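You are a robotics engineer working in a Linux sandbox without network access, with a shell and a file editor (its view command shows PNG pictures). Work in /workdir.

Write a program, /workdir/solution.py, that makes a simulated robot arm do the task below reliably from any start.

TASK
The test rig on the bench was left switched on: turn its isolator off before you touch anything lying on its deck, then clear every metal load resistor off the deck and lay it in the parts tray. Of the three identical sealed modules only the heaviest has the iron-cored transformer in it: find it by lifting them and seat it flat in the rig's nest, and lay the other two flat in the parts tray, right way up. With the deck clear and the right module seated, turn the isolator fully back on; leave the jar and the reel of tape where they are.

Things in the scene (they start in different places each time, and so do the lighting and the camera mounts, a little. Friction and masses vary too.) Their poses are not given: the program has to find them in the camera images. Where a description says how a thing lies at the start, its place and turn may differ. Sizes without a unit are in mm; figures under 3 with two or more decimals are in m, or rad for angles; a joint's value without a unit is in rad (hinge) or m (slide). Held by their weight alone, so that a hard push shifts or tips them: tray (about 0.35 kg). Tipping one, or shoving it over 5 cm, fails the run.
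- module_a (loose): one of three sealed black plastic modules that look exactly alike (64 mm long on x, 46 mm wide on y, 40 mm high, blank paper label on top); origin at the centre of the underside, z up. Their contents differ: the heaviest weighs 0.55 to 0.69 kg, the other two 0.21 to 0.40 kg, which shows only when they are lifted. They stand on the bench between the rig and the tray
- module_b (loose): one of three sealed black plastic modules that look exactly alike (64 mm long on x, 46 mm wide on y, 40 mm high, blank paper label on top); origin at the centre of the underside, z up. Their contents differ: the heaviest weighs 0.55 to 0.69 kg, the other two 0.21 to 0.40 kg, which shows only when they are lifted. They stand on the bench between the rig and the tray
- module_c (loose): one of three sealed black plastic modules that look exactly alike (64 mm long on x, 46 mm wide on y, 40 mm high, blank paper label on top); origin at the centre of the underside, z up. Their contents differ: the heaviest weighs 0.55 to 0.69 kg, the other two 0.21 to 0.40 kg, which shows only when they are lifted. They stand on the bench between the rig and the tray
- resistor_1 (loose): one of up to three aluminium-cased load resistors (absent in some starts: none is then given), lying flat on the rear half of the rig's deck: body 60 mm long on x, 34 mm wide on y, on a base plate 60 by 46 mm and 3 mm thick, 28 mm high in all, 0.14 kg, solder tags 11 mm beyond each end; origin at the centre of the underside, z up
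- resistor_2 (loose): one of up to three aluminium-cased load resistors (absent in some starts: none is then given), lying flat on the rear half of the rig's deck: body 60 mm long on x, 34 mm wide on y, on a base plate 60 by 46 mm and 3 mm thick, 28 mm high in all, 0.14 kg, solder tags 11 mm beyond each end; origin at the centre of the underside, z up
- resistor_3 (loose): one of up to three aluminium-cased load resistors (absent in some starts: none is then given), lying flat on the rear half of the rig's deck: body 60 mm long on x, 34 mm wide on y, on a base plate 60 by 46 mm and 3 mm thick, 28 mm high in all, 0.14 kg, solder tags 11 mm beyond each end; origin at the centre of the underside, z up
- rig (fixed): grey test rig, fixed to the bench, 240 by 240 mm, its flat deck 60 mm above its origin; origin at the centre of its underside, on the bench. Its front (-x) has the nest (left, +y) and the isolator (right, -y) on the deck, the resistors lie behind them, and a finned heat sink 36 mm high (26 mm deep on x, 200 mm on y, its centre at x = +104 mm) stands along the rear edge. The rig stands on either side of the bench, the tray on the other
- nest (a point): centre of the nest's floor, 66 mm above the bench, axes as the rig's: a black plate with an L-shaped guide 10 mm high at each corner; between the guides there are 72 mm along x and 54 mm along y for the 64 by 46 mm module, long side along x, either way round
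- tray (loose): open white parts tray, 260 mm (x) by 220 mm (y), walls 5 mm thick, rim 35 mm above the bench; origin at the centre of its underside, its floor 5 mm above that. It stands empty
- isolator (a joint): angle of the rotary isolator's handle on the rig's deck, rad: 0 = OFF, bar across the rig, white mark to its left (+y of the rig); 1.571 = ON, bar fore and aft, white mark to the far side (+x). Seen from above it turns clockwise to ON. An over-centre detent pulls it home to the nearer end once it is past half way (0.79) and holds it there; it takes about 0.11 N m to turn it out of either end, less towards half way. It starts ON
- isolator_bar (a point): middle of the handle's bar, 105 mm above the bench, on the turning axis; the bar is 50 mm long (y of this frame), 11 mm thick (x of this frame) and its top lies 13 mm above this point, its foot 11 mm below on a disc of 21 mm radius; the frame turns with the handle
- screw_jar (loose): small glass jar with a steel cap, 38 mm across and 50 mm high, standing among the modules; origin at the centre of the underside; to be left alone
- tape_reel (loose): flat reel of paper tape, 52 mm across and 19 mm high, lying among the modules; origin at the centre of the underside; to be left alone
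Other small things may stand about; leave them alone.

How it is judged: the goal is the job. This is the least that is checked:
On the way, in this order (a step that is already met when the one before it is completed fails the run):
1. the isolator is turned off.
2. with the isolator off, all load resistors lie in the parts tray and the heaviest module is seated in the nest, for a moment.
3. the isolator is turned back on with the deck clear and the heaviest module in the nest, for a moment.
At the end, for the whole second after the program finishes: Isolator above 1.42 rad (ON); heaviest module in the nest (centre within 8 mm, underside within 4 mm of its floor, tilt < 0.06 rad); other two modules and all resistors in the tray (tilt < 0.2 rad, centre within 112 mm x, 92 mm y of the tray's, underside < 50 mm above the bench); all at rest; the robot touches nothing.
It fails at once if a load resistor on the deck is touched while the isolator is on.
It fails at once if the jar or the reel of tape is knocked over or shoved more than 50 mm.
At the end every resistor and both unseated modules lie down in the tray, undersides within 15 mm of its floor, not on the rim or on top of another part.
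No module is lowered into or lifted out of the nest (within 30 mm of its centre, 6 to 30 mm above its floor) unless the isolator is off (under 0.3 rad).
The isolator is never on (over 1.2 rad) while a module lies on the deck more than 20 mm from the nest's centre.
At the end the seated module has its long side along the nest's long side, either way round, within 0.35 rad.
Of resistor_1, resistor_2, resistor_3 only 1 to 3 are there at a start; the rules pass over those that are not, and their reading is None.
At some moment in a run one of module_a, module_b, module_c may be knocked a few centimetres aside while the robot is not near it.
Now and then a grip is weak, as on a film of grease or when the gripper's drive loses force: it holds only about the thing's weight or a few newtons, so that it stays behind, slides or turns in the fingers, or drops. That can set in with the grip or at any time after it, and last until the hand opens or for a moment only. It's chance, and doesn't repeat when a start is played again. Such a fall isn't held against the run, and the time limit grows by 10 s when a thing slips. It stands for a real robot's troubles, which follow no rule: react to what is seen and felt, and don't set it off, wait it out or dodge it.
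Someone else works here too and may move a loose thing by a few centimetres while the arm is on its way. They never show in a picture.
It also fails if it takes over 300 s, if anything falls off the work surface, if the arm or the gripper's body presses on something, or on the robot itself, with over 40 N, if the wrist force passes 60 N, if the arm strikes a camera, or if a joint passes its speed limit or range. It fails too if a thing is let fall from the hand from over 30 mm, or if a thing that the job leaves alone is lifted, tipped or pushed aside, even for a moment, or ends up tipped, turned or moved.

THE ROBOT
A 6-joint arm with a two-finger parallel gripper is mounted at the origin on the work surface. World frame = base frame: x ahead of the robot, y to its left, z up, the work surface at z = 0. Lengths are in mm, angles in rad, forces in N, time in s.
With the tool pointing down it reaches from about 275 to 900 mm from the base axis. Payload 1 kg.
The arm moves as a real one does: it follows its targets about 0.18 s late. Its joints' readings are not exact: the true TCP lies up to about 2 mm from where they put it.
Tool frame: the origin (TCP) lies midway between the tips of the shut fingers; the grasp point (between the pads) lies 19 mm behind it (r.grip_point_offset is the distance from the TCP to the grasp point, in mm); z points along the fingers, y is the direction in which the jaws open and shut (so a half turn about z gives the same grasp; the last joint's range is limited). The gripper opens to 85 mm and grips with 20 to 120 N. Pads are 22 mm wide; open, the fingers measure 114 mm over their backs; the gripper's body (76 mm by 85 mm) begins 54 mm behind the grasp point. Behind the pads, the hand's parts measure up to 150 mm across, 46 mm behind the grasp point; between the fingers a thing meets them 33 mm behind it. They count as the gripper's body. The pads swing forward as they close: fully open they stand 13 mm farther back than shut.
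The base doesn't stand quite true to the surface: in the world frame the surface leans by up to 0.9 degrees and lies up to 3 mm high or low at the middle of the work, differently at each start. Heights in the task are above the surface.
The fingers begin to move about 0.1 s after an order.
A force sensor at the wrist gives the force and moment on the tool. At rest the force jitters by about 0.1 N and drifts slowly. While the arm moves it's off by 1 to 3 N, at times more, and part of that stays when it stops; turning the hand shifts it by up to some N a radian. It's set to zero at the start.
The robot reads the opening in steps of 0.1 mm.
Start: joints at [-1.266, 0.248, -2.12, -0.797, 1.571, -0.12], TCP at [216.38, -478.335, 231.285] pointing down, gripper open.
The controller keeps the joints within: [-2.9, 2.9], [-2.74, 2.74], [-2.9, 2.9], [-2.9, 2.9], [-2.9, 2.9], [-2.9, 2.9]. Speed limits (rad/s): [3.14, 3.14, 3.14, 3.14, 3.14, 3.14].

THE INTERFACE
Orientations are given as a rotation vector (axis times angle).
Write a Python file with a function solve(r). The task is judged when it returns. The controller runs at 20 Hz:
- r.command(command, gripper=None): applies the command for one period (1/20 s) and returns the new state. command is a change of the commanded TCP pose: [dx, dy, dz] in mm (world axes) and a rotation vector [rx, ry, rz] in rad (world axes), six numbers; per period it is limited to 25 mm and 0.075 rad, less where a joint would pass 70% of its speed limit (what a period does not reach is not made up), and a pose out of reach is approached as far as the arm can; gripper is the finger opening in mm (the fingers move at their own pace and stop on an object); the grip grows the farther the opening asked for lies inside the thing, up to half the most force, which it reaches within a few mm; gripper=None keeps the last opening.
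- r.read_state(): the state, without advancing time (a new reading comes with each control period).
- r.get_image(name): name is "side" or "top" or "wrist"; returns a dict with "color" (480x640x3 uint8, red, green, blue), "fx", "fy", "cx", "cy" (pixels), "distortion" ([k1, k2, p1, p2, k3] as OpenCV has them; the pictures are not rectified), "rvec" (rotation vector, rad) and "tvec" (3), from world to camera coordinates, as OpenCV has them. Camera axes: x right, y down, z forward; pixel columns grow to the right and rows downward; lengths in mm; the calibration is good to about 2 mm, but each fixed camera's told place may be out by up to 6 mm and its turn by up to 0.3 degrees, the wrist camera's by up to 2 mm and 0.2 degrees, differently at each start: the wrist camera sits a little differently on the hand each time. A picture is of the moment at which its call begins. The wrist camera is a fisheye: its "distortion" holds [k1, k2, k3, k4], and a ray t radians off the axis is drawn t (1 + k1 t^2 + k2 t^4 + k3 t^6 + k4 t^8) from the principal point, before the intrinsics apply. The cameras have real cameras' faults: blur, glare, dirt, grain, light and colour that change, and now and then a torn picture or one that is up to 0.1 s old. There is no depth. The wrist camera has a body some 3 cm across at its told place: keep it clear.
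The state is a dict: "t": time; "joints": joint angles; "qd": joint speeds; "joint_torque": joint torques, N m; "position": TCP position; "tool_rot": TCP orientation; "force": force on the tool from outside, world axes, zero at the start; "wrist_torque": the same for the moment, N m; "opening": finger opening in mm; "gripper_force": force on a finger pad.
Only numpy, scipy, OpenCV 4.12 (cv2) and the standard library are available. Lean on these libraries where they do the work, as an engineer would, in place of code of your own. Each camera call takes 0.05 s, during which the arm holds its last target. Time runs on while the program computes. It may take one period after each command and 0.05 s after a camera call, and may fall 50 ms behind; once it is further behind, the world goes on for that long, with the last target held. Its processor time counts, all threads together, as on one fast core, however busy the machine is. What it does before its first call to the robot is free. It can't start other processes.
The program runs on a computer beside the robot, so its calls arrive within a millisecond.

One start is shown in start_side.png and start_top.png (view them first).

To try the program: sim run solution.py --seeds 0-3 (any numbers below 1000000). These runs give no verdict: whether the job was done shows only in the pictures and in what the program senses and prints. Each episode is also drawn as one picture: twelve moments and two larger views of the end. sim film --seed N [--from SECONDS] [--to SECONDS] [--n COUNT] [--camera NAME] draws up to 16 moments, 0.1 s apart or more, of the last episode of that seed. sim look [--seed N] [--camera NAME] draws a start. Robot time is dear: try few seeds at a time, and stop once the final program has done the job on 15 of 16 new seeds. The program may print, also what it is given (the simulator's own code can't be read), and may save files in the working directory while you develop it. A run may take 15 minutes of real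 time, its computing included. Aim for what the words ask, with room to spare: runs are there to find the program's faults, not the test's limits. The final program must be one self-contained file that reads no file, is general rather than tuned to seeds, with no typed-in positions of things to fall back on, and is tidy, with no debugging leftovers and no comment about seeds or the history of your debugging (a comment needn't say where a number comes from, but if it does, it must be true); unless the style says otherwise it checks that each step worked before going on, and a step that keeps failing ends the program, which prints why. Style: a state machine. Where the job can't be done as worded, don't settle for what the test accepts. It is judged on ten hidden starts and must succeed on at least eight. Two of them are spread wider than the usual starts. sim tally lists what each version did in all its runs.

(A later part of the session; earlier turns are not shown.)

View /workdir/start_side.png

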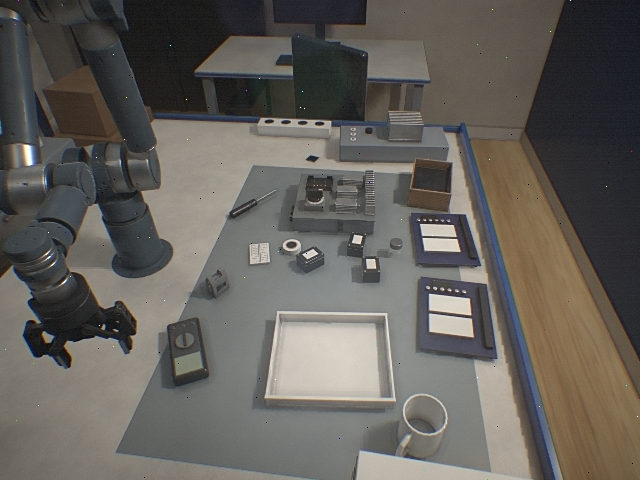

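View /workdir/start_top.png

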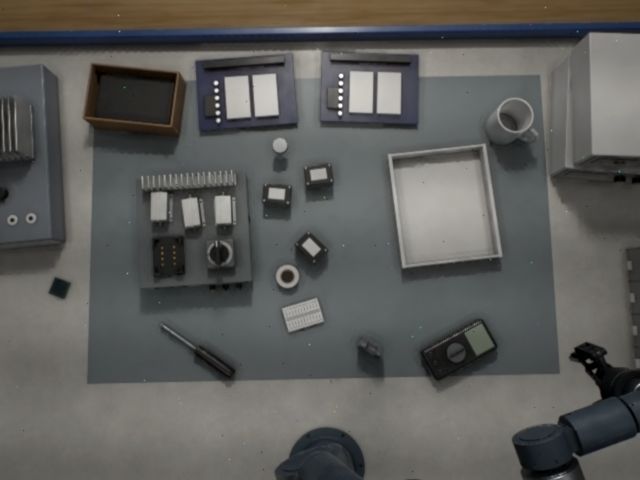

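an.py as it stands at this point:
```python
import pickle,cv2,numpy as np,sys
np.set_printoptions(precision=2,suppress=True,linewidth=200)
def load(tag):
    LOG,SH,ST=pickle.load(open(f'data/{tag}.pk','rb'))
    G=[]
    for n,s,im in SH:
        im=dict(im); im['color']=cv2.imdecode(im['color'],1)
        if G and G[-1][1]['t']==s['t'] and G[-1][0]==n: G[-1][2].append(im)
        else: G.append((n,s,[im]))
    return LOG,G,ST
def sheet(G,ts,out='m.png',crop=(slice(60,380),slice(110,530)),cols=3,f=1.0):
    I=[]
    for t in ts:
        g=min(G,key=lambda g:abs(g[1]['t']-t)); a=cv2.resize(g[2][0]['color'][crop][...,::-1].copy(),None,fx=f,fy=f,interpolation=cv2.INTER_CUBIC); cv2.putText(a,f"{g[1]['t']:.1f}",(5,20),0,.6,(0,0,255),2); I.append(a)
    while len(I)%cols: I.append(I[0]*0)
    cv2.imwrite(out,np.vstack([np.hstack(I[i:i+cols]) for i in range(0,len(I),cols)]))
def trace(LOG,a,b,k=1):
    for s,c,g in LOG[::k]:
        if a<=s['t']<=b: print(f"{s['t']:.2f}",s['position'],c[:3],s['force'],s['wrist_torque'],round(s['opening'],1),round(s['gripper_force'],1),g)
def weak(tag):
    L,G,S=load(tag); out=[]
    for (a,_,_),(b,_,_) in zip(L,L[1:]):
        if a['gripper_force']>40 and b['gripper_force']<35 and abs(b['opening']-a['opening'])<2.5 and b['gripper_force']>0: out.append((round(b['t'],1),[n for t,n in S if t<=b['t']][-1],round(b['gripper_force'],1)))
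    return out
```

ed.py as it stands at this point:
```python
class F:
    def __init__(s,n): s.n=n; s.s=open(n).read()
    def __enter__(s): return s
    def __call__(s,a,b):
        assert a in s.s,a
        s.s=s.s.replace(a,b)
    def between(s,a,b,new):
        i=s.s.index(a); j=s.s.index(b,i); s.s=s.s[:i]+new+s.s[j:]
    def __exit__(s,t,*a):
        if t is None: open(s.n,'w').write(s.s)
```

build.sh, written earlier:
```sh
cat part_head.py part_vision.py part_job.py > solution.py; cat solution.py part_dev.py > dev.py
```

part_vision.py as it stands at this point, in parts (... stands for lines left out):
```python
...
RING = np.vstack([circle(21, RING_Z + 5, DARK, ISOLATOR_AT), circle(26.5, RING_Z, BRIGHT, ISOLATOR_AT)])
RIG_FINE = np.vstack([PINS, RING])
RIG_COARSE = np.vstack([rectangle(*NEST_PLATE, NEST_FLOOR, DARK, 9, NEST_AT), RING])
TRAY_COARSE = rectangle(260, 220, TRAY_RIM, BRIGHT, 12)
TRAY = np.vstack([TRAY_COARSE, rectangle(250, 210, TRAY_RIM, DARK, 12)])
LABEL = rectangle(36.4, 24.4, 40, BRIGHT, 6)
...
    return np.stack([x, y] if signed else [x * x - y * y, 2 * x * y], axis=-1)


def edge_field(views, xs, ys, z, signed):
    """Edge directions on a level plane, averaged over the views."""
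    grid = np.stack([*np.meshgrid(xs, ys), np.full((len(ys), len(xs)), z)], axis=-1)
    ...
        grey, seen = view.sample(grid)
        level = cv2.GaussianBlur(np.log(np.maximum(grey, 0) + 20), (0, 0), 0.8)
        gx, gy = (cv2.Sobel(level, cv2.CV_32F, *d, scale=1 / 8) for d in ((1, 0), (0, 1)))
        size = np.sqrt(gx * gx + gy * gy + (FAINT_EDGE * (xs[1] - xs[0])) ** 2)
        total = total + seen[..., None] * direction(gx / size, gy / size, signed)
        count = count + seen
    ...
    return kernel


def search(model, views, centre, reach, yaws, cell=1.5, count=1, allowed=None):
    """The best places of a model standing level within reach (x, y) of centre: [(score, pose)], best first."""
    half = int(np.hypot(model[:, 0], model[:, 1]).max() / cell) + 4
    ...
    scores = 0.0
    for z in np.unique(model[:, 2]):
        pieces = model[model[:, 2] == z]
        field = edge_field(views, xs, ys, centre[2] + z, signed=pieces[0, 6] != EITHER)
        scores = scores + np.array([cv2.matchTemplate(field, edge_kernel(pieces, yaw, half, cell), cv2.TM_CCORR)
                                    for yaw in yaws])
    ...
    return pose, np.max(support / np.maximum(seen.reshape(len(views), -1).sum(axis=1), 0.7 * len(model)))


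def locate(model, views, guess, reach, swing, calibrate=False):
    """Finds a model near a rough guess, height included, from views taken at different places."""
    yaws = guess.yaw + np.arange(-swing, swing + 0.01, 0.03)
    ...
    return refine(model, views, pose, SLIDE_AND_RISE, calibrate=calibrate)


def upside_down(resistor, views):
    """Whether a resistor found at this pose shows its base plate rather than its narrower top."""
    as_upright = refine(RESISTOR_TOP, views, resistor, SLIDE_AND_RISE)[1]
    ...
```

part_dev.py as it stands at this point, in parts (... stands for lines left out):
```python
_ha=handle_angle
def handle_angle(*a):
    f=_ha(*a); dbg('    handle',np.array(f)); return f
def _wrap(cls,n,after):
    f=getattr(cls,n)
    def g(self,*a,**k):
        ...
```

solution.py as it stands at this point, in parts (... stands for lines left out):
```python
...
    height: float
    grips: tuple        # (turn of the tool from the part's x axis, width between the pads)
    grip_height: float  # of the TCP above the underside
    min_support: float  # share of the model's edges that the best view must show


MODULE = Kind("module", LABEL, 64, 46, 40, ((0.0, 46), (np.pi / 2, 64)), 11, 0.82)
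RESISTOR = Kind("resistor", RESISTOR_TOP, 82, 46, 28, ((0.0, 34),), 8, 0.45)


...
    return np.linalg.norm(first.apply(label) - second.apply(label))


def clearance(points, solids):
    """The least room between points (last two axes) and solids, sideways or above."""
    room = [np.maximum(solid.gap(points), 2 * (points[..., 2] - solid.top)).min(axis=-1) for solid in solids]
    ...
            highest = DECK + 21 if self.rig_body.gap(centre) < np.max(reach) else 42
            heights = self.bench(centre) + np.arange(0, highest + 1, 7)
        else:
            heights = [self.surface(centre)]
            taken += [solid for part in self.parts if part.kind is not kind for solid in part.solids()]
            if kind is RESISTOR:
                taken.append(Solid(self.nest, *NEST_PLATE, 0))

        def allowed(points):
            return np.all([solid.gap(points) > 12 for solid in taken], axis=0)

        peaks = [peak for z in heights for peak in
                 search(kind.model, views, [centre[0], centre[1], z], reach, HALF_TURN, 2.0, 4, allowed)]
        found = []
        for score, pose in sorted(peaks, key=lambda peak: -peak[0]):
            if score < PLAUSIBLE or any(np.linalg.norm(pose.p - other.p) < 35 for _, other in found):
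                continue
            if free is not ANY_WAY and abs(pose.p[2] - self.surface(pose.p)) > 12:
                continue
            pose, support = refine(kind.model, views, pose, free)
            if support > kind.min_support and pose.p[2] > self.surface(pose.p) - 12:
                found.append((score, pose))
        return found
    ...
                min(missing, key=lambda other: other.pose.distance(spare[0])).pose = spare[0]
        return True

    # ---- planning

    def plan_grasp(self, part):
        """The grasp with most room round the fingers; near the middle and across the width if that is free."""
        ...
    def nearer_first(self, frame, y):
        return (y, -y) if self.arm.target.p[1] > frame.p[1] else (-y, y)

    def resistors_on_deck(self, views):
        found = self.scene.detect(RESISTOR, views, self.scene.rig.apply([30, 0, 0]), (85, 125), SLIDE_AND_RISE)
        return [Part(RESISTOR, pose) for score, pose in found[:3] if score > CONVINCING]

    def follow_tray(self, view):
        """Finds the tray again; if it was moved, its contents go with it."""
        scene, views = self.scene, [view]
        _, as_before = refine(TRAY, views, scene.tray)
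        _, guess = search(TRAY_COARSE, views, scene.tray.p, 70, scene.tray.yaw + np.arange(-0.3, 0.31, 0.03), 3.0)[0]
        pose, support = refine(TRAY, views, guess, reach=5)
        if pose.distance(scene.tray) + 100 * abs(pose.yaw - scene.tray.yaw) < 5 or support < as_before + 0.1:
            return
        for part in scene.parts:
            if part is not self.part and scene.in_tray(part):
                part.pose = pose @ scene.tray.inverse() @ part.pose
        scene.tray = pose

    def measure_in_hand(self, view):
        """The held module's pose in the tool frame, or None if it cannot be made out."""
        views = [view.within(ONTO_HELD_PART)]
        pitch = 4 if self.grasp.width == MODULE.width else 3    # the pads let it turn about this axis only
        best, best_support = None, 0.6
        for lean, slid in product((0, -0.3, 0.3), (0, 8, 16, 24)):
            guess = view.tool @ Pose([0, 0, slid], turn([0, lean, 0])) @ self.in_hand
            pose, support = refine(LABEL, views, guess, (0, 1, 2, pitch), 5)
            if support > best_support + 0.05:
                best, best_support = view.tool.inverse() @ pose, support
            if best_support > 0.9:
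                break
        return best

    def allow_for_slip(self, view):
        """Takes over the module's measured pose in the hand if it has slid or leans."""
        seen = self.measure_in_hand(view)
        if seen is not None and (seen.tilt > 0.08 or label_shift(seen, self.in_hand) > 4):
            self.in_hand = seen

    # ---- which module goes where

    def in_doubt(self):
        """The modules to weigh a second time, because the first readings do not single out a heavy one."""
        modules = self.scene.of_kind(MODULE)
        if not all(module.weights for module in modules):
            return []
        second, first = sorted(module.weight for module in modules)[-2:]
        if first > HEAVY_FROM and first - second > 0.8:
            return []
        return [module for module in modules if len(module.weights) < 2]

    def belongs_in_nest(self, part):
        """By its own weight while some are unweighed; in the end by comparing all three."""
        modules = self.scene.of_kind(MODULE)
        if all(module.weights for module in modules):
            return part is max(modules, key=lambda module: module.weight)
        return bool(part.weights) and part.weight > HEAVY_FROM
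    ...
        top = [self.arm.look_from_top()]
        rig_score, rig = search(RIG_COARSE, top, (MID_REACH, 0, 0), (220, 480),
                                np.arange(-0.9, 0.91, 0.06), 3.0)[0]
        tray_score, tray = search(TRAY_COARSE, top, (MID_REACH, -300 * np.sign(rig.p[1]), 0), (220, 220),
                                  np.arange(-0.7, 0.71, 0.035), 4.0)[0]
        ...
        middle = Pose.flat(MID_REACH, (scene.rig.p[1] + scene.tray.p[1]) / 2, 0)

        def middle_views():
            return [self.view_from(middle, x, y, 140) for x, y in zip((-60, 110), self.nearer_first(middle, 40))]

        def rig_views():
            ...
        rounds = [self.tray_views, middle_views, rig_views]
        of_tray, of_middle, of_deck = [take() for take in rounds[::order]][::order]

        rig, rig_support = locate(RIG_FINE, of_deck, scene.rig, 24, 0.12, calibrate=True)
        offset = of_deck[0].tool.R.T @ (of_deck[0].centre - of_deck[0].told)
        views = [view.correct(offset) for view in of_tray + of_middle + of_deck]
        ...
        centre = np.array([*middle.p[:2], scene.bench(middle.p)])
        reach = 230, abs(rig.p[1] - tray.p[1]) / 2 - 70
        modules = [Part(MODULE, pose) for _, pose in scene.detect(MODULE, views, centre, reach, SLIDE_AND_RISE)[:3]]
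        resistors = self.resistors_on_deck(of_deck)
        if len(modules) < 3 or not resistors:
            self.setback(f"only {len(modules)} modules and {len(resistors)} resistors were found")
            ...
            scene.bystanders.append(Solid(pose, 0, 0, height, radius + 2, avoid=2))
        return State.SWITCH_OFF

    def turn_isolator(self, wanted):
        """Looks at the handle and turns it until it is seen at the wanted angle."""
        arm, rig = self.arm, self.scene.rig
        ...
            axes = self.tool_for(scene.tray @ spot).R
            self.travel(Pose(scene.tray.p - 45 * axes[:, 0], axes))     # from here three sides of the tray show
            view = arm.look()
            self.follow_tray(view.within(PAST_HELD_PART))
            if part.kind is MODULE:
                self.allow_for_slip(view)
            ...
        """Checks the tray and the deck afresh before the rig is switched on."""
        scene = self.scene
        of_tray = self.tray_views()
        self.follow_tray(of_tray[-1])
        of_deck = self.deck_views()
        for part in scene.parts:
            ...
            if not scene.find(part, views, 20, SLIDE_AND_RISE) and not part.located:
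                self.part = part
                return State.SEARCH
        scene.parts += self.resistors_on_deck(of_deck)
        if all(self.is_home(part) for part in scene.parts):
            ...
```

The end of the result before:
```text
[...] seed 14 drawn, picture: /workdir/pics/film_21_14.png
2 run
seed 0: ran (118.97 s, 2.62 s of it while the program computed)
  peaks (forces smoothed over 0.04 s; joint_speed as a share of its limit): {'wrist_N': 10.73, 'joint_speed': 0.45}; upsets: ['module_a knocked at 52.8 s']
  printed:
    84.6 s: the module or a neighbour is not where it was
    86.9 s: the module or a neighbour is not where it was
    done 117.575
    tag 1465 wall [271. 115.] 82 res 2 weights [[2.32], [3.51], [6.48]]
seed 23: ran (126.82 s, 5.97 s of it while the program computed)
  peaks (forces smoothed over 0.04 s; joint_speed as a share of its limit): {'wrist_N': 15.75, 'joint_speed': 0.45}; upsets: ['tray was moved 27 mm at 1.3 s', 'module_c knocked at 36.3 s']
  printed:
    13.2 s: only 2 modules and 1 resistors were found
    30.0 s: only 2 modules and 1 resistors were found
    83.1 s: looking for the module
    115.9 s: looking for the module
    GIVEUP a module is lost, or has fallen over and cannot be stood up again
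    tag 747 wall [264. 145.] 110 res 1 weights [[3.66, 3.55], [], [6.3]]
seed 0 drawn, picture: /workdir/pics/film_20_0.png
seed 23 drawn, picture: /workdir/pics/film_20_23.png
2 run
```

```bash
cd /workdir; for t in 482 747; do grep -v -E 'search (RIG_F|TRAY_C)' data/$t.txt | head -48 | cut -c1-230; echo; done; grep -A25 'approach module' data/747.txt | grep -v 'search LABEL..0.[0-5]' | head -70 | cut -c1-200;  python3 -c "
from an import *
C=(slice(20,340),slice(90,550))
L,G,S=load(482); print([round(g[1]['t'],1) for g in G[:12]]); sheet(G,[g[1]['t'] for g in G[2:8]],out='a.png',crop=C)
L,G,S=load(747); sheet(G,[g[1]['t'] for g in G[2:8]],out='b.png',crop=C)
cv2.imwrite('m.png',np.vstack([cv2.imread('a.png'),cv2.imread('b.png')]))"
```

View /workdir/m.png

```text
0.0 find_fixtures  
    search RIG_COARSE ['0.86(530.0,285.0,0.0 y-0.12 t0.00)']
0.0 survey  
    refine RIG_FINE (529.3,285.0,4.0 y-0.09 t0.00) 0.91
    refine TRAY_COARSE (493.6,-376.9,-0.6 y0.11 t0.00) 0.75
    refine TRAY (493.3,-374.2,0.7 y0.11 t0.00) 0.63
    search LABEL ['0.98(438.0,-115.5,2.3 y2.25 t0.00)', '0.98(672.0,-27.5,2.3 y3.06 t0.00)', '0.97(578.0,88.5,2.3 y1.35 t0.00)', '0.73(344.0,68.5,2.3 y1.80 t0.00)']
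    refine LABEL (438.7,-116.7,3.9 y2.27 t0.00) 0.79
    refine LABEL (672.0,-27.5,-0.4 y3.09 t0.00) 1.00
    refine LABEL (580.3,88.9,1.6 y1.37 t0.00) 1.00
    refine LABEL (341.5,67.6,-3.3 y1.84 t0.00) 0.65
    search RESISTOR_TOP ['0.93(557.2,244.2,63.8 y0.45 t0.00)']
    refine RESISTOR_TOP (557.2,243.9,62.8 y0.46 t0.00) 0.99
!! 13.3 s: only 2 modules and 1 resistors were found
   offset [ 1.78  2.09 -0.  ] plane [ 2.47 -0.12  0.49]
13.3 find_fixtures  
    search RIG_COARSE ['0.86(530.0,285.0,0.0 y-0.12 t0.00)']
17.1 survey  
    refine RIG_FINE (529.3,284.9,4.0 y-0.09 t0.00) 0.92
    refine TRAY_COARSE (493.6,-376.8,-0.8 y0.11 t0.00) 0.75
    refine TRAY (493.3,-374.1,0.7 y0.11 t0.00) 0.63
    search LABEL ['0.98(438.0,-115.5,2.3 y2.25 t0.00)', '0.98(714.0,-35.5,2.3 y3.06 t0.00)', '0.97(578.0,88.5,2.3 y1.35 t0.00)', '0.73(344.0,68.5,2.3 y1.80 t0.00)']
    refine LABEL (438.7,-116.7,4.1 y2.27 t0.00) 0.75
    refine LABEL (715.9,-35.3,-0.8 y3.10 t0.00) 0.96
    refine LABEL (580.2,88.9,1.6 y1.36 t0.00) 1.00
    refine LABEL (341.4,67.6,-3.3 y1.84 t0.00) 0.65
    search RESISTOR_TOP ['0.93(557.2,244.2,63.8 y0.45 t0.00)']
    refine RESISTOR_TOP (557.2,243.9,62.7 y0.46 t0.00) 0.99
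!! 30.0 s: only 2 modules and 1 resistors were found
   offset [ 1.76  2.08 -0.  ] plane [ 2.48 -0.12  0.48]
30.0 find_fixtures  
    search RIG_COARSE ['0.86(530.0,285.0,0.0 y-0.12 t0.00)']
33.6 survey  
    refine RIG_FINE (529.3,284.9,4.1 y-0.09 t0.00) 0.92
    refine TRAY_COARSE (493.7,-376.9,-0.6 y0.11 t0.00) 0.75
    refine TRAY (493.4,-374.2,0.7 y0.11 t0.00) 0.63
    search LABEL ['0.98(438.0,-115.5,2.3 y2.25 t0.00)', '0.98(714.0,-35.5,2.3 y3.06 t0.00)', '0.97(578.0,88.5,2.3 y1.35 t0.00)', '0.73(344.0,68.5,2.3 y1.80 t0.00)']
    refine LABEL (438.6,-116.7,3.9 y2.27 t0.00) 0.75
    refine LABEL (715.9,-35.4,-0.8 y3.10 t0.00) 0.96
    refine LABEL (580.2,88.9,1.6 y1.36 t0.00) 1.00
    refine LABEL (341.6,67.8,-3.0 y1.84 t0.00) 0.65
    search RESISTOR_TOP ['0.93(557.2,244.2,63.9 y0.45 t0.00)']
    refine RESISTOR_TOP (557.2,243.9,62.7 y0.47 t0.00) 0.99
!! 46.5 s: only 2 modules and 1 resistors were found
   offset [1.78 2.09 0.  ] plane [ 2.53 -0.12  0.49]
46.5 find_fixtures  
    search RIG_COARSE ['0.86(530.0,285.0,0.0 y-0.12 t0.00)']
50.4 survey  

0.0 find_fixtures  
    search RIG_COARSE ['0.78(515.0,303.0,0.0 y-0.12 t0.00)']
0.0 survey  
    refine RIG_FINE (515.1,306.8,2.8 y-0.11 t0.00) 0.91
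    refine TRAY_COARSE (531.0,-323.4,8.4 y-0.08 t0.00) 0.64
    refine TRAY (530.6,-326.5,8.5 y-0.08 t0.00) 0.57
    search LABEL ['0.98(478.0,31.5,6.0 y1.35 t0.00)', '0.98(572.0,-8.5,6.0 y1.89 t0.00)', '0.87(580.0,117.5,6.0 y0.18 t0.00)', '0.83(786.0,-18.5,6.0 y1.62 t0.00)']
    refine LABEL (478.2,31.0,7.3 y1.32 t0.00) 1.00
    refine LABEL (571.3,-8.2,6.8 y1.93 t0.00) 1.00
    refine LABEL (579.7,116.7,6.1 y0.21 t0.00) 0.78
    refine LABEL (785.4,-19.3,2.7 y1.55 t0.00) 0.81
    search RESISTOR_TOP ['0.85(557.0,309.5,63.3 y0.27 t0.00)']
    refine RESISTOR_TOP (556.6,308.2,66.0 y0.27 t0.00) 0.90
!! 13.2 s: only 2 modules and 1 resistors were found
   offset [ 1.08  0.14 -0.  ] plane [ 5.83  0.36 -0.82]
13.2 find_fixtures  
    search RIG_COARSE ['0.78(515.0,303.0,0.0 y-0.12 t0.00)']
17.0 survey  
    refine RIG_FINE (515.2,306.9,3.0 y-0.11 t0.00) 0.89
    refine TRAY_COARSE (519.8,-316.0,-9.1 y-0.08 t0.00) 0.93
    refine TRAY (519.8,-316.0,-9.4 y-0.08 t0.00) 0.46
    search LABEL ['0.85(790.0,-20.5,-3.8 y1.53 t0.00)', '0.70(396.0,-22.5,-3.8 y1.53 t0.00)', '0.70(572.0,-4.5,-3.8 y1.98 t0.00)', '0.67(472.0,27.5,-3.8 y1.35 t0.00)']
    refine LABEL (786.5,-19.0,0.6 y1.53 t0.00) 0.85
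    refine LABEL (398.2,-23.1,-1.1 y1.52 t0.00) 0.68
    refine LABEL (574.5,-5.4,-4.4 y1.93 t0.00) 1.00
    refine LABEL (471.7,28.6,-3.3 y1.33 t0.00) 0.50
    search RESISTOR_TOP ['0.84(557.0,309.5,62.1 y0.27 t0.00)']
    refine RESISTOR_TOP (556.6,308.3,66.1 y0.27 t0.00) 0.90
!! 30.0 s: only 2 modules and 1 resistors were found
   offset [ 1.14  0.1  -0.  ] plane [-3.58 -0.74  1.82]
30.0 find_fixtures  
    search RIG_COARSE ['0.78(515.0,303.0,0.0 y-0.12 t0.00)']
33.9 survey  
    refine RIG_FINE (515.1,306.8,2.8 y-0.11 t0.00) 0.90
    refine TRAY_COARSE (519.7,-316.0,-9.1 y-0.08 t0.00) 0.93
    refine TRAY (519.7,-316.0,-9.4 y-0.08 t0.00) 0.46
    search LABEL ['0.86(436.0,-20.5,-4.0 y1.35 t0.00)', '0.85(790.0,-20.5,-4.0 y1.53 t0.00)', '0.69(366.0,-20.5,-4.0 y1.62 t0.00)', '0.69(572.0,-4.5,-4.0 y1.98 t0.00)']
    refine LABEL (438.5,-23.6,6.0 y1.32 t0.00) 1.00
    refine LABEL (786.2,-19.0,1.1 y1.53 t0.00) 0.84
    refine LABEL (365.3,-21.8,-7.4 y1.51 t0.00) 0.63
    refine LABEL (574.4,-5.4,-4.4 y1.93 t0.00) 1.00
    search RESISTOR_TOP ['0.84(556.9,309.5,61.8 y0.27 t0.00)']
    refine RESISTOR_TOP (556.6,308.2,65.9 y0.27 t0.00) 0.90
    search REEL ['0.70(406.0,129.5,-4.0 y0.00 t0.00)']
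    search JAR ['0.56(578.0,119.5,-4.0 y0.00 t0.00)']
   offset [ 1.07  0.13 -0.  ] plane [-0.69  0.04  1.7 ]
47.0 switch_off  
    handle [1.5 2.5]

70.8 approach module(438.5,-23.6,6.0 y1.32 t0.00) 
72.7 grip module(438.5,-23.6,6.0 y1.32 t0.00) room 9.0 op 64 w 46
75.5 lift module(438.5,-23.6,6.0 y1.32 t0.00) 
    inhand (1.2,1.1,8.6 y-3.14 t0.01) was (0.0,0.0,11.0 y-3.14 t0.00)
    inhand (1.4,1.1,8.4 y-3.14 t0.01) was (0.0,0.0,11.0 y-3.14 t0.00)
   weights [3.66]
76.8 lay_in_tray module(438.5,-23.6,6.0 y1.32 t0.00) 
    refine TRAY (521.3,-314.4,-9.4 y-0.08 t0.00) 0.28
    search TRAY_COARSE ['0.45(513.7,-340.0,-9.4 y-0.08 t0.00)']
    refine TRAY (518.0,-339.2,-9.4 y-0.08 t0.00) 0.11
    inhand (1.5,1.1,8.5 y-3.14 t0.01) was (0.0,0.0,11.0 y-3.14 t0.00)
    lower 13.7
83.1 check_placed module(471.7,-262.2,-0.2 y1.49 t0.00) 
    search LABEL ['0.97(475.7,-256.2,-0.2 y1.53 t0.00)']
    refine LABEL (475.6,-257.9,-0.2 y1.50 t0.00) 0.75
83.1 search module(471.7,-262.2,-0.2 y1.49 t0.00) 
!! 83.1 s: looking for the module
    search LABEL ['0.77(473.7,-262.2,-5.2 y1.44 t0.00)', '0.57(421.7,-244.2,-5.2 y2.79 t0.00)', '0.50(521.7,-350.2,-5.2 y3.06 t0.00)', '0.45(449.7,-216.2,-5.2 y0.00 t0.00)']
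    search LABEL ['0.91(473.7,-264.2,1.8 y1.44 t0.00)', '0.56(423.7,-246.2,1.8 y2.79 t0.00)', '0.49(521.7,-348.2,1.8 y3.06 t0.00)']
    search LABEL ['0.97(473.7,-264.2,8.8 y1.53 t0.00)', '0.54(425.7,-250.2,8.8 y2.79 t0.00)']
    search LABEL ['0.97(473.7,-264.2,15.8 y1.53 t0.00)', '0.51(427.7,-252.2,15.8 y2.97 t0.00)']
    search LABEL ['0.95(473.7,-262.2,22.8 y1.53 t0.00)', '0.47(429.7,-254.2,22.8 y3.06 t0.00)']
    search LABEL ['0.79(473.7,-264.2,29.8 y1.53 t0.00)', '0.50(429.7,-256.2,29.8 y1.53 t0.00)']
    search LABEL ['0.49(431.7,-256.2,36.8 y1.35 t0.00)', '0.47(473.7,-260.2,36.8 y1.62 t0.00)']
    refine LABEL (475.0,-263.9,13.3 y1.50 t0.02) 1.00
    refine LABEL (421.6,-241.6,1.7 y3.03 t0.14) 0.45
--
87.7 approach module(475.0,-263.9,13.3 y1.50 t0.02) 
90.3 grip module(475.0,-263.9,13.3 y1.50 t0.02) room 9.0 op 64 w 46
93.0 lift module(475.0,-263.9,13.3 y1.50 t0.02) 
    inhand (0.8,1.0,8.8 y-3.14 t0.03) was (0.0,0.0,11.0 y-3.14 t0.00)
    inhand (0.9,1.0,8.6 y-3.14 t0.03) was (0.0,0.0,11.0 y-3.14 t0.00)
   weights [3.66 3.55]
94.4 lay_in_tray module(475.0,-263.9,13.3 y1.50 t0.02) 
    refine TRAY (521.4,-314.4,-9.4 y-0.08 t0.00) 0.27
    search TRAY_COARSE ['0.45(513.7,-340.0,-9.4 y-0.08 t0.00)']
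    refine TRAY (515.8,-340.8,-9.4 y-0.08 t0.00) 0.01
    inhand (1.2,0.9,8.3 y-3.14 t0.03) was (0.0,0.0,11.0 y-3.14 t0.00)
    lower 13.7
99.8 check_placed module(471.7,-262.2,-0.2 y1.49 t0.00) 
    search LABEL ['0.97(477.7,-258.2,-0.2 y1.53 t0.00)']
    refine LABEL (477.2,-259.0,-0.2 y1.49 t0.00) 0.87
99.8 choose module(477.2,-259.0,-0.2 y1.49 t0.00) 
99.8 approach module(574.4,-5.4,-4.4 y1.93 t0.00) 
    search LABEL ['0.97(570.4,-5.4,-0.8 y1.89 t0.00)', '0.56(578.4,50.6,-0.8 y1.53 t0.00)', '0.46(524.4,60.6,-0.8 y0.36 t0.00)', '0.45(520.4,4.6,-0.8 y1.35 t0.00)']
    refine LABEL (570.1,-4.6,-0.8 y1.93 t0.00) 1.00
    refine LABEL (580.8,49.1,-0.8 y1.79 t0.00) 0.46
    refine LABEL (521.5,62.7,-0.8 y0.43 t0.00) 0.28
    refine LABEL (519.3,4.8,-0.8 y1.36 t0.00) 0.31
101.6 grip module(570.1,-4.6,-0.8 y1.93 t0.00) room 9.0 op 64 w 46
104.4 lift module(570.1,-4.6,-0.8 y1.93 t0.00) 
    inhand (4.5,1.0,1.8 y-3.14 t0.00) was (0.0,0.0,11.0 y-3.14 t0.00)
    inhand (4.5,1.0,1.8 y-3.14 t0.00) was (0.0,0.0,11.0 y-3.14 t0.00)
   weights [6.3]
105.7 seat module(570.1,-4.6,-0.8 y1.93 t0.00) 
    inhand (4.7,1.0,1.4 y-3.14 t0.01) was (0.0,0.0,11.0 y-3.14 t0.00)
    lower 3.1
113.4 check_placed module(466.7,367.7,68.8 y-0.11 t0.00) 
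    search LABEL ['0.99(466.7,369.7,68.8 y3.06 t0.00)']
    refine LABEL (466.3,369.0,68.8 y3.03 t0.00) 1.00
113.4 choose module(466.3,369.0,68.8 y3.03 t0.00) 
113.4 approach module(786.2,-19.0,1.1 y1.53 t0.00) 
    search LABEL ['0.70(754.2,53.0,-0.9 y2.07 t0.00)', '0.67(810.2,11.0,-0.9 y1.62 t0.00)', '0.64(790.2,-35.0,-0.9 y1.53 t0.00)', '0.52(762.2,-9.0,-0.9 y0.90 t0.00)']
    refine LABEL (756.7,50.1,-0.9 y1.78 t0.00) 0.28
    refine LABEL (811.8,6.9,-0.9 y1.54 t0.00) 0.45
    refine LABEL (790.3,-37.2,-0.9 y1.54 t0.00) 0.58
    refine LABEL (759.4,-10.5,-0.9 y0.78 t0.00) 0.30
115.9 search module(786.2,-19.0,1.1 y1.53 t0.00) 
!! 115.9 s: looking for the module
    search LABEL ['0.49(806.2,-105.0,-0.9 y1.62 t0.00)', '0.49(810.2,101.0,-0.9 y0.09 t0.00)', '0.48(884.2,-91.0,-0.9 y1.62 t0.00)', '0.46(896.2,-53.0,-0.9 y3.06 t0.00)']
[0.1, 0.1, 2.8, 4.0, 5.4, 6.8, 8.8, 11.0, 12.0, 13.3, 17.1, 19.5]
```

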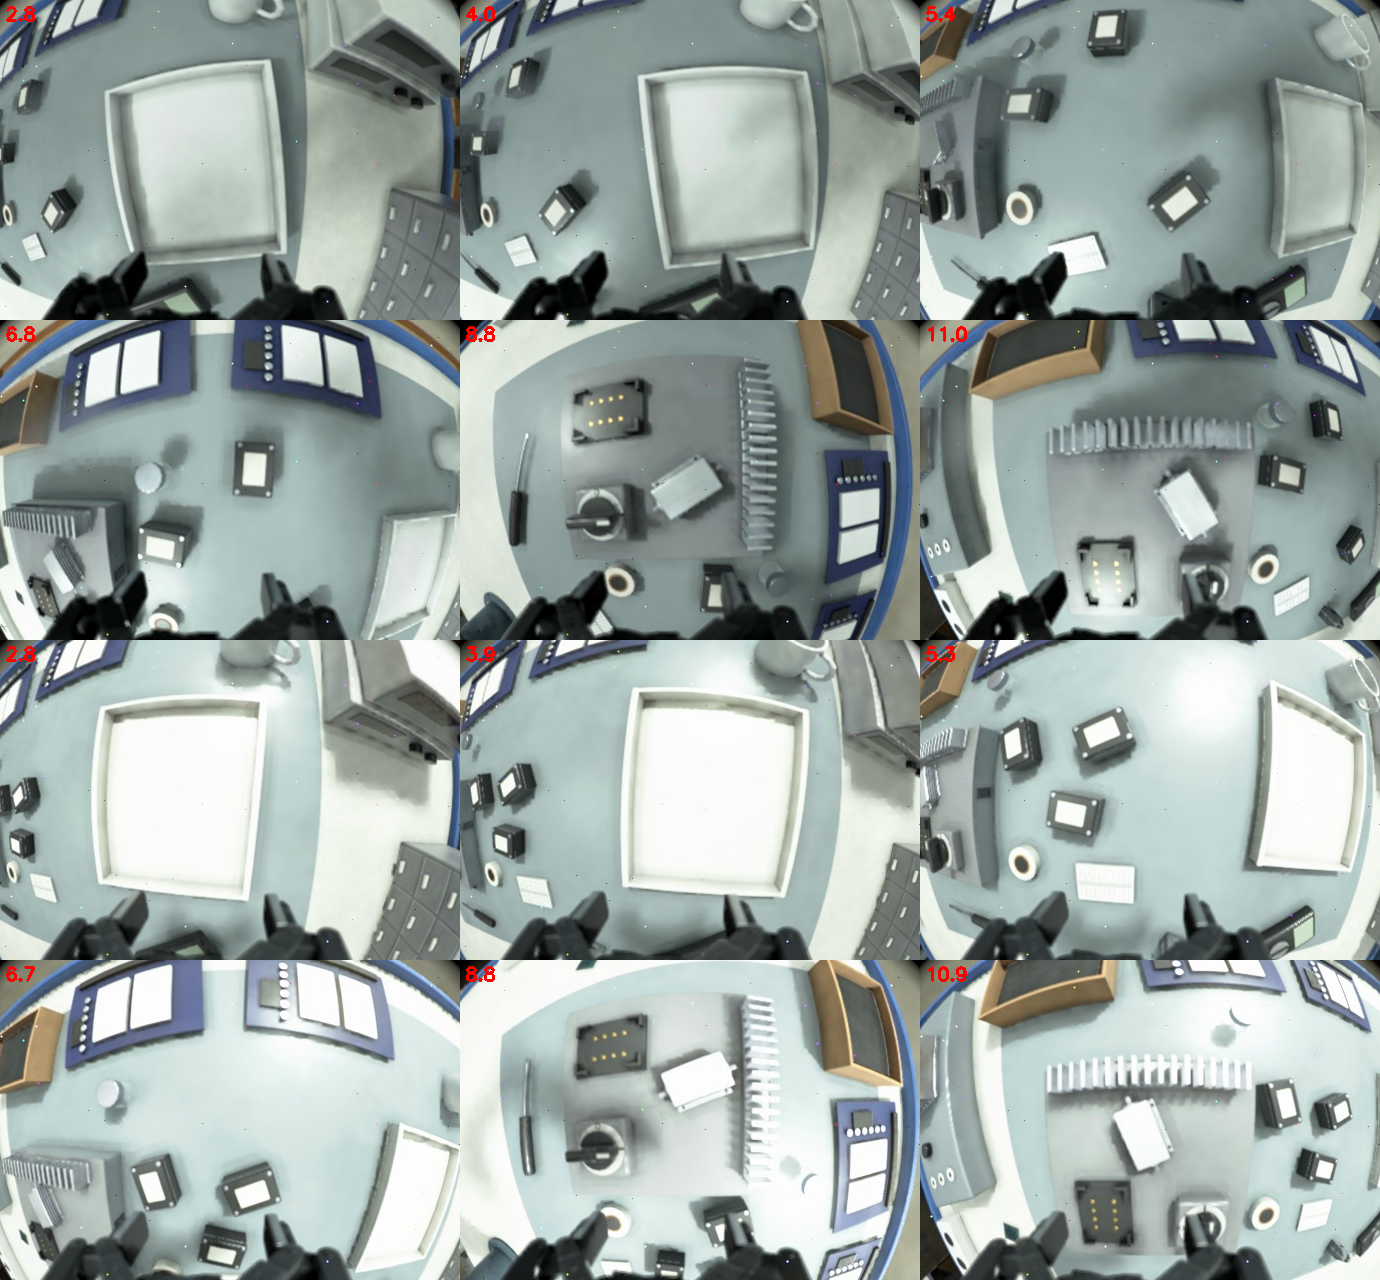

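```bash
cd /workdir; python3 - <<'E'
from ed import F
with F('part_vision.py') as r:
    r("def upside_down(",'''def label_contrast(pose, views):
    """How many times brighter a module's label is than the lid on all four sides of it, in the best view."""
    along = np.linspace(-1, 1, 7)
    lines = [(14 * along, y) for y in (-6, 6)] + [(14 * along, y) for y in (-17.5, 17.5)]
    lines += [(x, 9 * along) for x in (-24, 24)]
    points = pose.apply([np.column_stack(np.broadcast_arrays(x, y, 40)) for x, y in lines])
    best = 0.0
    for view in views:
        grey, seen = view.sample(points)
        if seen.mean() > 0.8:
            level = grey.mean(axis=1) + 10
            best = max(best, level[:2].min() / level[2:].max())
    return best


def upside_down(''')
with F('part_job.py') as r:
    r("    min_support: float  # share of the model's edges that the best view must show\n","")
    r(", 11, 0.82)",", 11)"); r(", 8, 0.45)",", 8)")
    r('''            heights = [self.surface(centre)]
''','''            heights = self.surface(centre) + np.array([0] if free is SLIDE else [-5, 0, 5])
''')
    r("abs(pose.p[2] - self.surface(pose.p)) > 12","abs(pose.p[2] - self.surface(pose.p)) > 20")
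    r('''            if support > kind.min_support and pose.p[2] > self.surface(pose.p) - 12:''','''            real = support > 0.45 and (kind is RESISTOR or label_contrast(pose, views) > 1.4)
            if real and pose.p[2] > self.surface(pose.p) - 12:''')
    r.between("        rig, rig_support = locate","    def turn_isolator",'''        rig, support = locate(RIG_FINE, of_deck, scene.rig, calibrate=True)
        offset = of_deck[0].tool.R.T @ (of_deck[0].centre - of_deck[0].told)
        if support < 0.5 or np.linalg.norm(offset) > 6:
            self.setback("the wrist camera does not confirm the rig")
            return State.FIND_FIXTURES
        self.arm.camera_offset, scene.rig = offset, rig
        fault = scene.take_stock([view.correct(offset) for view in of_tray + of_middle + of_deck], of_tray, of_deck)
        if fault:
            self.setback(fault)
            return State.FIND_FIXTURES
        return State.SWITCH_OFF

''')
    r("zip((-60, 110), self.nearer_first(middle, 40))]","zip((-60, 110), self.nearer_first(middle, spread))]")
    r("            return [self.view_from(middle, x, y, 140) for x, y in zip","            spread = 40 + 25 * self.tries.total()       # each new attempt looks from other places\n            return [self.view_from(middle, x, y, 140) for x, y in zip")
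    i=r.s.index("    def resistors_on_deck"); j=r.s.index("    def follow_tray"); k=r.s.index("    def measure_in_hand")
    r.s=r.s[:i]+r.s[k:]
    r("self.resistors_on_deck(","scene.resistors_on_deck(")
    r("self.follow_tray(view.within(PAST_HELD_PART))","scene.follow_tray([view.within(PAST_HELD_PART)], held=part)")
    r("self.follow_tray(of_tray[-1])","scene.follow_tray(of_tray)")
    r("    # ---- planning\n",'''    def resistors_on_deck(self, views):
        found = self.detect(RESISTOR, views, self.rig.apply([30, 0, 0]), (85, 125), SLIDE_AND_RISE)
        return [Part(RESISTOR, pose) for score, pose in found[:3] if score > CONVINCING]

    def fit_tray(self, views):
        """The tray's pose near the last one, and the search score."""
        centre = [*self.tray.p[:2], self.bench(self.tray.p)]
        yaws = self.tray.yaw + np.arange(-0.3, 0.31, 0.02)
        score, guess = search(TRAY, views, centre, 70, yaws, 2.5, faint=4 * FAINT_EDGE)[0]
        return refine(TRAY, views, guess)[0], score

    def follow_tray(self, views, held=None):
        """Finds the tray again; if it was moved, its contents go with it."""
        pose, _ = self.fit_tray(views)
        if pose.distance(self.tray) + 100 * abs(pose.yaw - self.tray.yaw) < 5:
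            return
        if refine(TRAY, views, pose)[1] > refine(TRAY, views, self.tray)[1] + 0.1:
            for part in self.parts:
                if part is not held and self.in_tray(part):
                    part.pose = pose @ self.tray.inverse() @ part.pose
            self.tray = pose

    def take_stock(self, views, of_tray, of_deck):
        """Finds the loose things and the lie of the bench, once the rig is known; returns what is missing, if any."""
        footings = [self.rig.apply([*NEST_AT, 0]), self.rig.apply([*ISOLATOR_AT, 0])]
        self.fit_bench(footings + [[MID_REACH, 0, 0]])
        centre = np.array([MID_REACH, (self.rig.p[1] + self.tray.p[1]) / 2, self.plane[0]])
        reach = np.array([230, abs(self.rig.p[1] - self.tray.p[1]) / 2 - 70])
        modules = [Part(MODULE, pose) for _, pose in self.detect(MODULE, views, centre, reach, SLIDE_AND_RISE)[:3]]
        if len(modules) < 3:
            return "not all three modules can be seen"
        footings += [module.pose.p for module in modules]
        self.fit_bench(footings)

        self.tray, score = self.fit_tray(of_tray)
        if score < 0.3:
            return "the wrist camera does not confirm the tray"
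        raised, _ = refine(TRAY, of_tray, self.tray, SLIDE_AND_RISE, 3)
        if abs(raised.p[2] - self.tray.p[2]) < 6:
            self.tray = raised
            self.fit_bench(footings + [raised.p])

        self.parts = modules + self.resistors_on_deck(of_deck)
        if not self.of_kind(RESISTOR):
            return "no resistor can be seen on the deck"
        for model, radius, height in ((REEL, 26, 19), (JAR, 19, 50)):
            taken = self.solids() + [self.tray_body]
            _, pose = search(model, views, centre, reach + 60, [0], 2.0, allowed=clear_of(taken))[0]
            self.bystanders.append(Solid(pose, 0, 0, height, radius + 2, avoid=2))
        return None

    # ---- planning
''')
    r('''        def allowed(points):
            return np.all([solid.gap(points) > 12 for solid in taken], axis=0)

''','')
    r("2.0, 4, allowed)]","2.0, 5, clear_of(taken))]")
    r("def clearance(",'''def clear_of(solids):
    """A test of which points could be the centre of a thing that stands beside the solids."""
    return lambda points: np.all([solid.gap(points) > 12 for solid in solids], axis=0)


def clearance(''')
    r("locate(RIG_FINE, of_deck, scene.rig, calibrate=True)","locate_rig(of_deck, scene.rig)")
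    r("search(TRAY_COARSE,","search(TRAY,")
with F('part_vision.py') as r:
    r.between("def locate(","def label_contrast",'''def locate_rig(views, guess):
    """Fits the rig near a rough guess, height included, and corrects the views' camera position with it."""
    yaws = guess.yaw + np.arange(-0.12, 0.13, 0.03)
    _, pose = max((search(RIG_FINE, views, guess.p + [0, 0, dz], 24, yaws, 2.0)[0] for dz in (-8, -4, 0, 4, 8)),
                  key=lambda found: found[0])
    return refine(RIG_FINE, views, pose, SLIDE_AND_RISE, calibrate=True)


''')
    r.between("TRAY_COARSE =","LABEL =","TRAY = rectangle(260, 220, TRAY_RIM, BRIGHT, 12)\n")
    r("def edge_field(views, xs, ys, z, signed):","def edge_field(views, xs, ys, z, signed, faint):")
    r("(FAINT_EDGE * (xs[1]","(faint * (xs[1]")
    r("cell=1.5, count=1, allowed=None):","cell, count=1, allowed=None, faint=FAINT_EDGE):")
    r("signed=pieces[0, 6] != EITHER)","pieces[0, 6] != EITHER, faint)")
with F('part_dev.py') as r:
    r("def _wrap(","_lc=label_contrast\ndef label_contrast(*a):\n    f=_lc(*a); dbg('      contrast',round(f,2)); return f\ndef _wrap(")
E
sh build.sh; cat > t7.py <<'E'
from an import *
import dev; from dev import *
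from dev import _fmt,_print
import multiprocessing as mp
def mk(g,off=np.zeros(3)):
    s=g[1]; return View(g[2],Pose(s['position'],turn(s['tool_rot'])),PAST_OPEN_HAND).correct(off)
def one(tag):
    cv2.setNumThreads(1); TXT.clear()
    L,G,S=load(tag); out=[]
    top=[View([g[2][0] for g in G if g[0]=='top'][:2])]
    rs,rig=search(RIG_COARSE,top,(560,0,0),(220,480),np.arange(-.9,.91,.06),3.)[0]
    ts,tray=search(TRAY,top,(560,-300*np.sign(rig.p[1]),0),(220,220),np.arange(-.7,.71,.035),4.)[0]
    W=[g for g in G if g[0]=='wrist']; V=[mk(g) for g in W[:8]]
    T,M,D=(V[:2],V[2:4],V[4:]) if rig.p[1]>0 else (V[6:],V[4:6],V[:4])
    sc=Scene(rig,tray); t=time.time()
    sc.rig,q=locate_rig(D,rig); off=D[0].tool.R.T@(D[0].centre-D[0].told)
    f=sc.take_stock([v.correct(off) for v in V],T,D)
    out.append(f"{tag} {f} top {rs:.2f} {ts:.2f} rig {q:.2f} plane {sc.plane*[1,100,100]} tray {_fmt(sc.tray)} nres {len(sc.of_kind(RESISTOR))} jar {sc.bystanders[1].pose.p[:2] if sc.bystanders else 0} cpu {time.time()-t:.1f}")
    out.append('     contrast '+' '.join(x.split()[-1] for x in TXT if 'contrast' in x)+' | '+' '.join(x.strip() for x in TXT if 'TRAY' in x))
    fits=[]
    for t,n in S:
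        if n=='lay_in_tray' and len(fits)<3:
            g=next((g for g in W if g[1]['t']>t+.5),None)
            if g and np.linalg.norm(g[1]['position'][:2]-sc.tray.p[:2])<70:
                p,s=sc.fit_tray([mk(g,off).within(PAST_HELD_PART)]); fits.append(f"{(p.p-sc.tray.p)[:2]} {p.yaw-sc.tray.yaw:.2f} s{s:.2f}")
    out.append('     later '+'; '.join(fits))
    return '\n'.join(out)
if __name__=='__main__':
    with mp.Pool(4) as P:
        for o in P.imap(one,sys.argv[1:]): _print(o)
E
OMP_NUM_THREADS=1 python3 t7.py 334 1465 3634 2588 2527 956 3233 2913 2157 213 2082 482 365 747
```

```text
334 None top 0.78 0.95 rig 0.87 plane [ 0.85 -0.3   0.89] tray (555.7,-293.9,-2.5 y-0.13 t0.00) nres 2 jar [664.    92.67] cpu 5.4
     contrast 2.67 2.76 2.84 0.98 0.95 0.93 0.96 0.91 0.95 | search TRAY ['0.95(544.0,-284.0,0.0 y-0.14 t0.00)'] search TRAY ['0.78(556.5,-296.5,-0.6 y-0.12 t0.00)'] refine TRAY (555.8,-293.8,-0.6 y-0.13 t0.00) 0.82 refine TRAY (555.7,-293.9,-2.5 y-0.13 t0.00) 0.82
     later [-1.64 -6.39] 0.00 s0.47; [-1.61 -6.4 ] 0.00 s0.47; [-1.55 -6.46] 0.00 s0.46
1465 None top 0.85 0.86 rig 0.90 plane [ 5.1  -0.31  0.64] tray (535.5,-335.2,3.5 y0.08 t0.00) nres 2 jar [686.   133.91] cpu 5.9
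     contrast 2.54 1.98 2.57 1.0 1.0 1.0 0.99 1.0 | search TRAY ['0.86(540.0,-332.0,0.0 y0.07 t0.00)'] search TRAY ['0.67(535.0,-337.0,2.6 y0.07 t0.00)'] refine TRAY (535.4,-335.3,2.6 y0.08 t0.00) 0.72 refine TRAY (535.5,-335.2,3.5 y0.08 t0.00) 0.72
     later [-0.2  -6.21] -0.00 s0.45; [0.28 0.98] 0.00 s0.45; [0.26 0.86] 0.00 s0.42
3634 None top 0.82 0.95 rig 0.82 plane [ 1.32 -0.51 -0.21] tray (578.1,245.0,0.6 y-0.02 t0.00) nres 3 jar [716.    76.03] cpu 5.4
     contrast 2.99 3.32 3.17 0.89 0.9 0.89 | search TRAY ['0.95(572.0,260.0,0.0 y-0.03 t0.00)'] search TRAY ['0.66(577.0,247.5,1.0 y-0.01 t0.00)'] refine TRAY (578.1,245.0,1.0 y-0.02 t0.00) 0.73 refine TRAY (578.1,245.0,0.6 y-0.02 t0.00) 0.73
     later [0.66 6.07] -0.01 s0.45; [0.64 6.07] -0.01 s0.45; [0.65 6.07] -0.01 s0.45
2588 None top 0.80 0.84 rig 0.89 plane [0.46 1.19 0.44] tray (422.8,399.8,0.7 y-0.09 t0.00) nres 2 jar [660.   135.84] cpu 5.9
     contrast 2.75 3.5 3.5 1.05 1.07 1.1 0.96 0.97 0.99 | search TRAY ['0.84(436.0,372.0,0.0 y-0.10 t0.00)'] search TRAY ['0.64(423.5,397.0,-0.0 y-0.08 t0.00)'] refine TRAY (422.7,399.8,-0.0 y-0.09 t0.00) 0.75 refine TRAY (422.8,399.8,0.7 y-0.09 t0.00) 0.75
     later [1.65 0.53] 0.00 s0.43; [1.65 0.54] 0.00 s0.43; [1.63 0.43] 0.00 s0.43
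2527 None top 0.86 0.87 rig 0.90 plane [ 2.61 -0.57 -0.42] tray (492.7,-310.2,4.5 y-0.09 t0.00) nres 3 jar [720.    86.13] cpu 5.5
     contrast 3.38 3.32 3.16 1.01 1.02 1.03 0.99 0.99 0.97 | search TRAY ['0.87(484.0,-308.0,0.0 y-0.10 t0.00)'] search TRAY ['0.65(491.5,-308.0,3.5 y-0.08 t0.00)'] refine TRAY (492.7,-310.1,3.5 y-0.09 t0.00) 0.71 refine TRAY (492.7,-310.2,4.5 y-0.09 t0.00) 0.71
     later [-1.05  0.02] 0.00 s0.47; [-1.08  0.03] 0.00 s0.47; [-1.11  0.07] 0.00 s0.47
956 None top 0.84 0.86 rig 0.91 plane [ 1.71 -0.32 -0.22] tray (509.1,-299.4,2.4 y-0.03 t0.00) nres 2 jar [684.   129.94] cpu 5.5
     contrast 3.03 3.04 3.17 0.98 0.98 0.99 1.02 1.0 | search TRAY ['0.86(496.0,-312.0,0.0 y-0.03 t0.00)'] search TRAY ['0.79(508.5,-297.0,2.8 y-0.03 t0.00)'] refine TRAY (509.1,-299.4,2.8 y-0.03 t0.00) 0.74 refine TRAY (509.1,-299.4,2.4 y-0.03 t0.00) 0.74
     later [-0.91  0.05] 0.00 s0.44; [-0.93  0.03] 0.00 s0.44; [-0.85  0.02] 0.00 s0.44
3233 None top 0.77 0.62 rig 0.83 plane [ 0.97 -0.34 -0.64] tray (461.7,333.1,-0.7 y0.13 t0.00) nres 2 jar [694.    72.47] cpu 5.6
     contrast 2.94 2.65 2.69 0.98 0.98 0.99 1.01 1.01 | search TRAY ['0.62(488.0,348.0,0.0 y0.11 t0.00)'] search TRAY ['0.44(460.5,333.0,-1.3 y0.13 t0.00)'] refine TRAY (461.6,333.1,-1.3 y0.13 t0.00) 0.74 refine TRAY (461.7,333.1,-0.7 y0.13 t0.00) 0.74
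     later [0.15 0.8 ] -0.00 s0.44; [0.17 0.81] -0.00 s0.44; [0.19 0.86] -0.00 s0.43
2913 None top 0.81 0.55 rig 0.89 plane [0.15 0.34 1.26] tray (479.9,-423.7,-5.6 y-0.04 t0.00) nres 1 jar [684.   209.34] cpu 6.1
     contrast 2.98 3.62 2.95 0.96 0.68 1.0 1.01 0.67 0.0 | search TRAY ['0.55(480.0,-420.0,0.0 y-0.07 t0.00)'] search TRAY ['0.54(480.0,-422.5,-5.1 y-0.05 t0.00)'] refine TRAY (479.9,-423.8,-5.1 y-0.04 t0.00) 0.66 refine TRAY (479.9,-423.7,-5.6 y-0.04 t0.00) 0.66
     later [ 1.04 22.82] -0.00 s0.41; [ 0.85 22.85] 0.00 s0.40; [ 0.84 22.96] 0.00 s0.40
2157 None top 0.87 0.82 rig 0.90 plane [-0.29 -0.12  1.27] tray (567.4,350.6,4.6 y-0.13 t0.00) nres 1 jar [670.   134.67] cpu 5.2
     contrast 3.29 3.72 2.6 0.98 0.97 0.97 1.0 1.0 0.7 | search TRAY ['0.82(564.0,352.0,0.0 y-0.14 t0.00)'] search TRAY ['0.68(566.5,349.5,3.3 y-0.14 t0.00)'] refine TRAY (567.3,350.5,3.3 y-0.13 t0.00) 0.77 refine TRAY (567.4,350.6,4.6 y-0.13 t0.00) 0.77
     later [-1.44 -6.08] -0.00 s0.47; [0.25 0.1 ] 0.00 s0.46; [-1.53 -6.11] 0.00 s0.47
213 None top 0.81 0.87 rig 0.83 plane [ 4.84 -0.9   0.17] tray (517.3,-311.4,4.5 y-0.05 t0.00) nres 2 jar [698.    95.76] cpu 5.4
     contrast 2.77 2.97 2.82 1.01 1.04 0.93 0.94 0.96 0.99 | search TRAY ['0.87(516.0,-316.0,0.0 y-0.03 t0.00)'] search TRAY ['0.69(516.0,-313.5,5.2 y-0.05 t0.00)'] refine TRAY (517.3,-311.3,5.2 y-0.05 t0.00) 0.72 refine TRAY (517.3,-311.4,4.5 y-0.05 t0.00) 0.72
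     later 
2082 the wrist camera does not confirm the tray top 0.78 0.52 rig 0.90 plane [4.62 1.3  1.21] tray (706.1,283.5,9.8 y0.07 t0.00) nres 0 jar 0 cpu 3.2
     contrast 2.4 3.14 3.36 1.16 1.18 0.97 1.16 | search TRAY ['0.52(768.0,208.0,0.0 y-0.07 t0.00)'] search TRAY ['0.06(698.0,278.0,9.8 y-0.01 t0.00)'] refine TRAY (706.1,283.5,9.8 y0.07 t0.00) 0.13
     later 
482 None top 0.86 0.90 rig 0.93 plane [ 1.6  -1.52  0.41] tray (493.2,-371.4,0.6 y0.11 t0.00) nres 1 jar [664.   94.5] cpu 5.3
     contrast 2.8 2.64 3.14 1.0 0.99 0.99 0.97 0.95 0.97 | search TRAY ['0.90(492.0,-368.0,0.0 y0.11 t0.00)'] search TRAY ['0.79(494.5,-373.0,2.0 y0.11 t0.00)'] refine TRAY (493.3,-371.4,2.0 y0.11 t0.00) 0.74 refine TRAY (493.2,-371.4,0.6 y0.11 t0.00) 0.74
     later 
365 None top 0.74 0.87 rig 0.90 plane [ 2.54  0.5  -0.31] tray (563.5,205.7,1.4 y0.07 t0.00) nres 3 jar [716.    62.85] cpu 4.3
     contrast 2.84 3.46 2.89 0.93 0.96 0.86 | search TRAY ['0.87(560.0,212.0,0.0 y0.07 t0.00)'] search TRAY ['0.76(565.0,207.0,3.0 y0.07 t0.00)'] refine TRAY (563.6,205.7,3.0 y0.07 t0.00) 0.73 refine TRAY (563.5,205.7,1.4 y0.07 t0.00) 0.73
     later [0.93 6.84] 0.01 s0.47; [0.9  6.74] 0.01 s0.47; [0.15 0.63] -0.00 s0.46
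747 None top 0.78 0.76 rig 0.89 plane [ 6.9   0.64 -1.02] tray (530.4,-329.6,10.0 y-0.08 t0.00) nres 1 jar [810.   -38.62] cpu 5.0
     contrast 2.68 2.29 2.61 0.97 0.96 0.95 1.0 0.99 0.99 | search TRAY ['0.76(512.0,-348.0,0.0 y-0.10 t0.00)'] search TRAY ['0.59(532.0,-328.0,10.3 y-0.08 t0.00)'] refine TRAY (530.4,-329.6,10.3 y-0.08 t0.00) 0.65 refine TRAY (530.4,-329.6,10.0 y-0.08 t0.00) 0.65
     later [0.17 0.36] -0.00 s0.34; [0.23 0.27] -0.00 s0.37; [0.31 0.38] -0.00 s0.37
```

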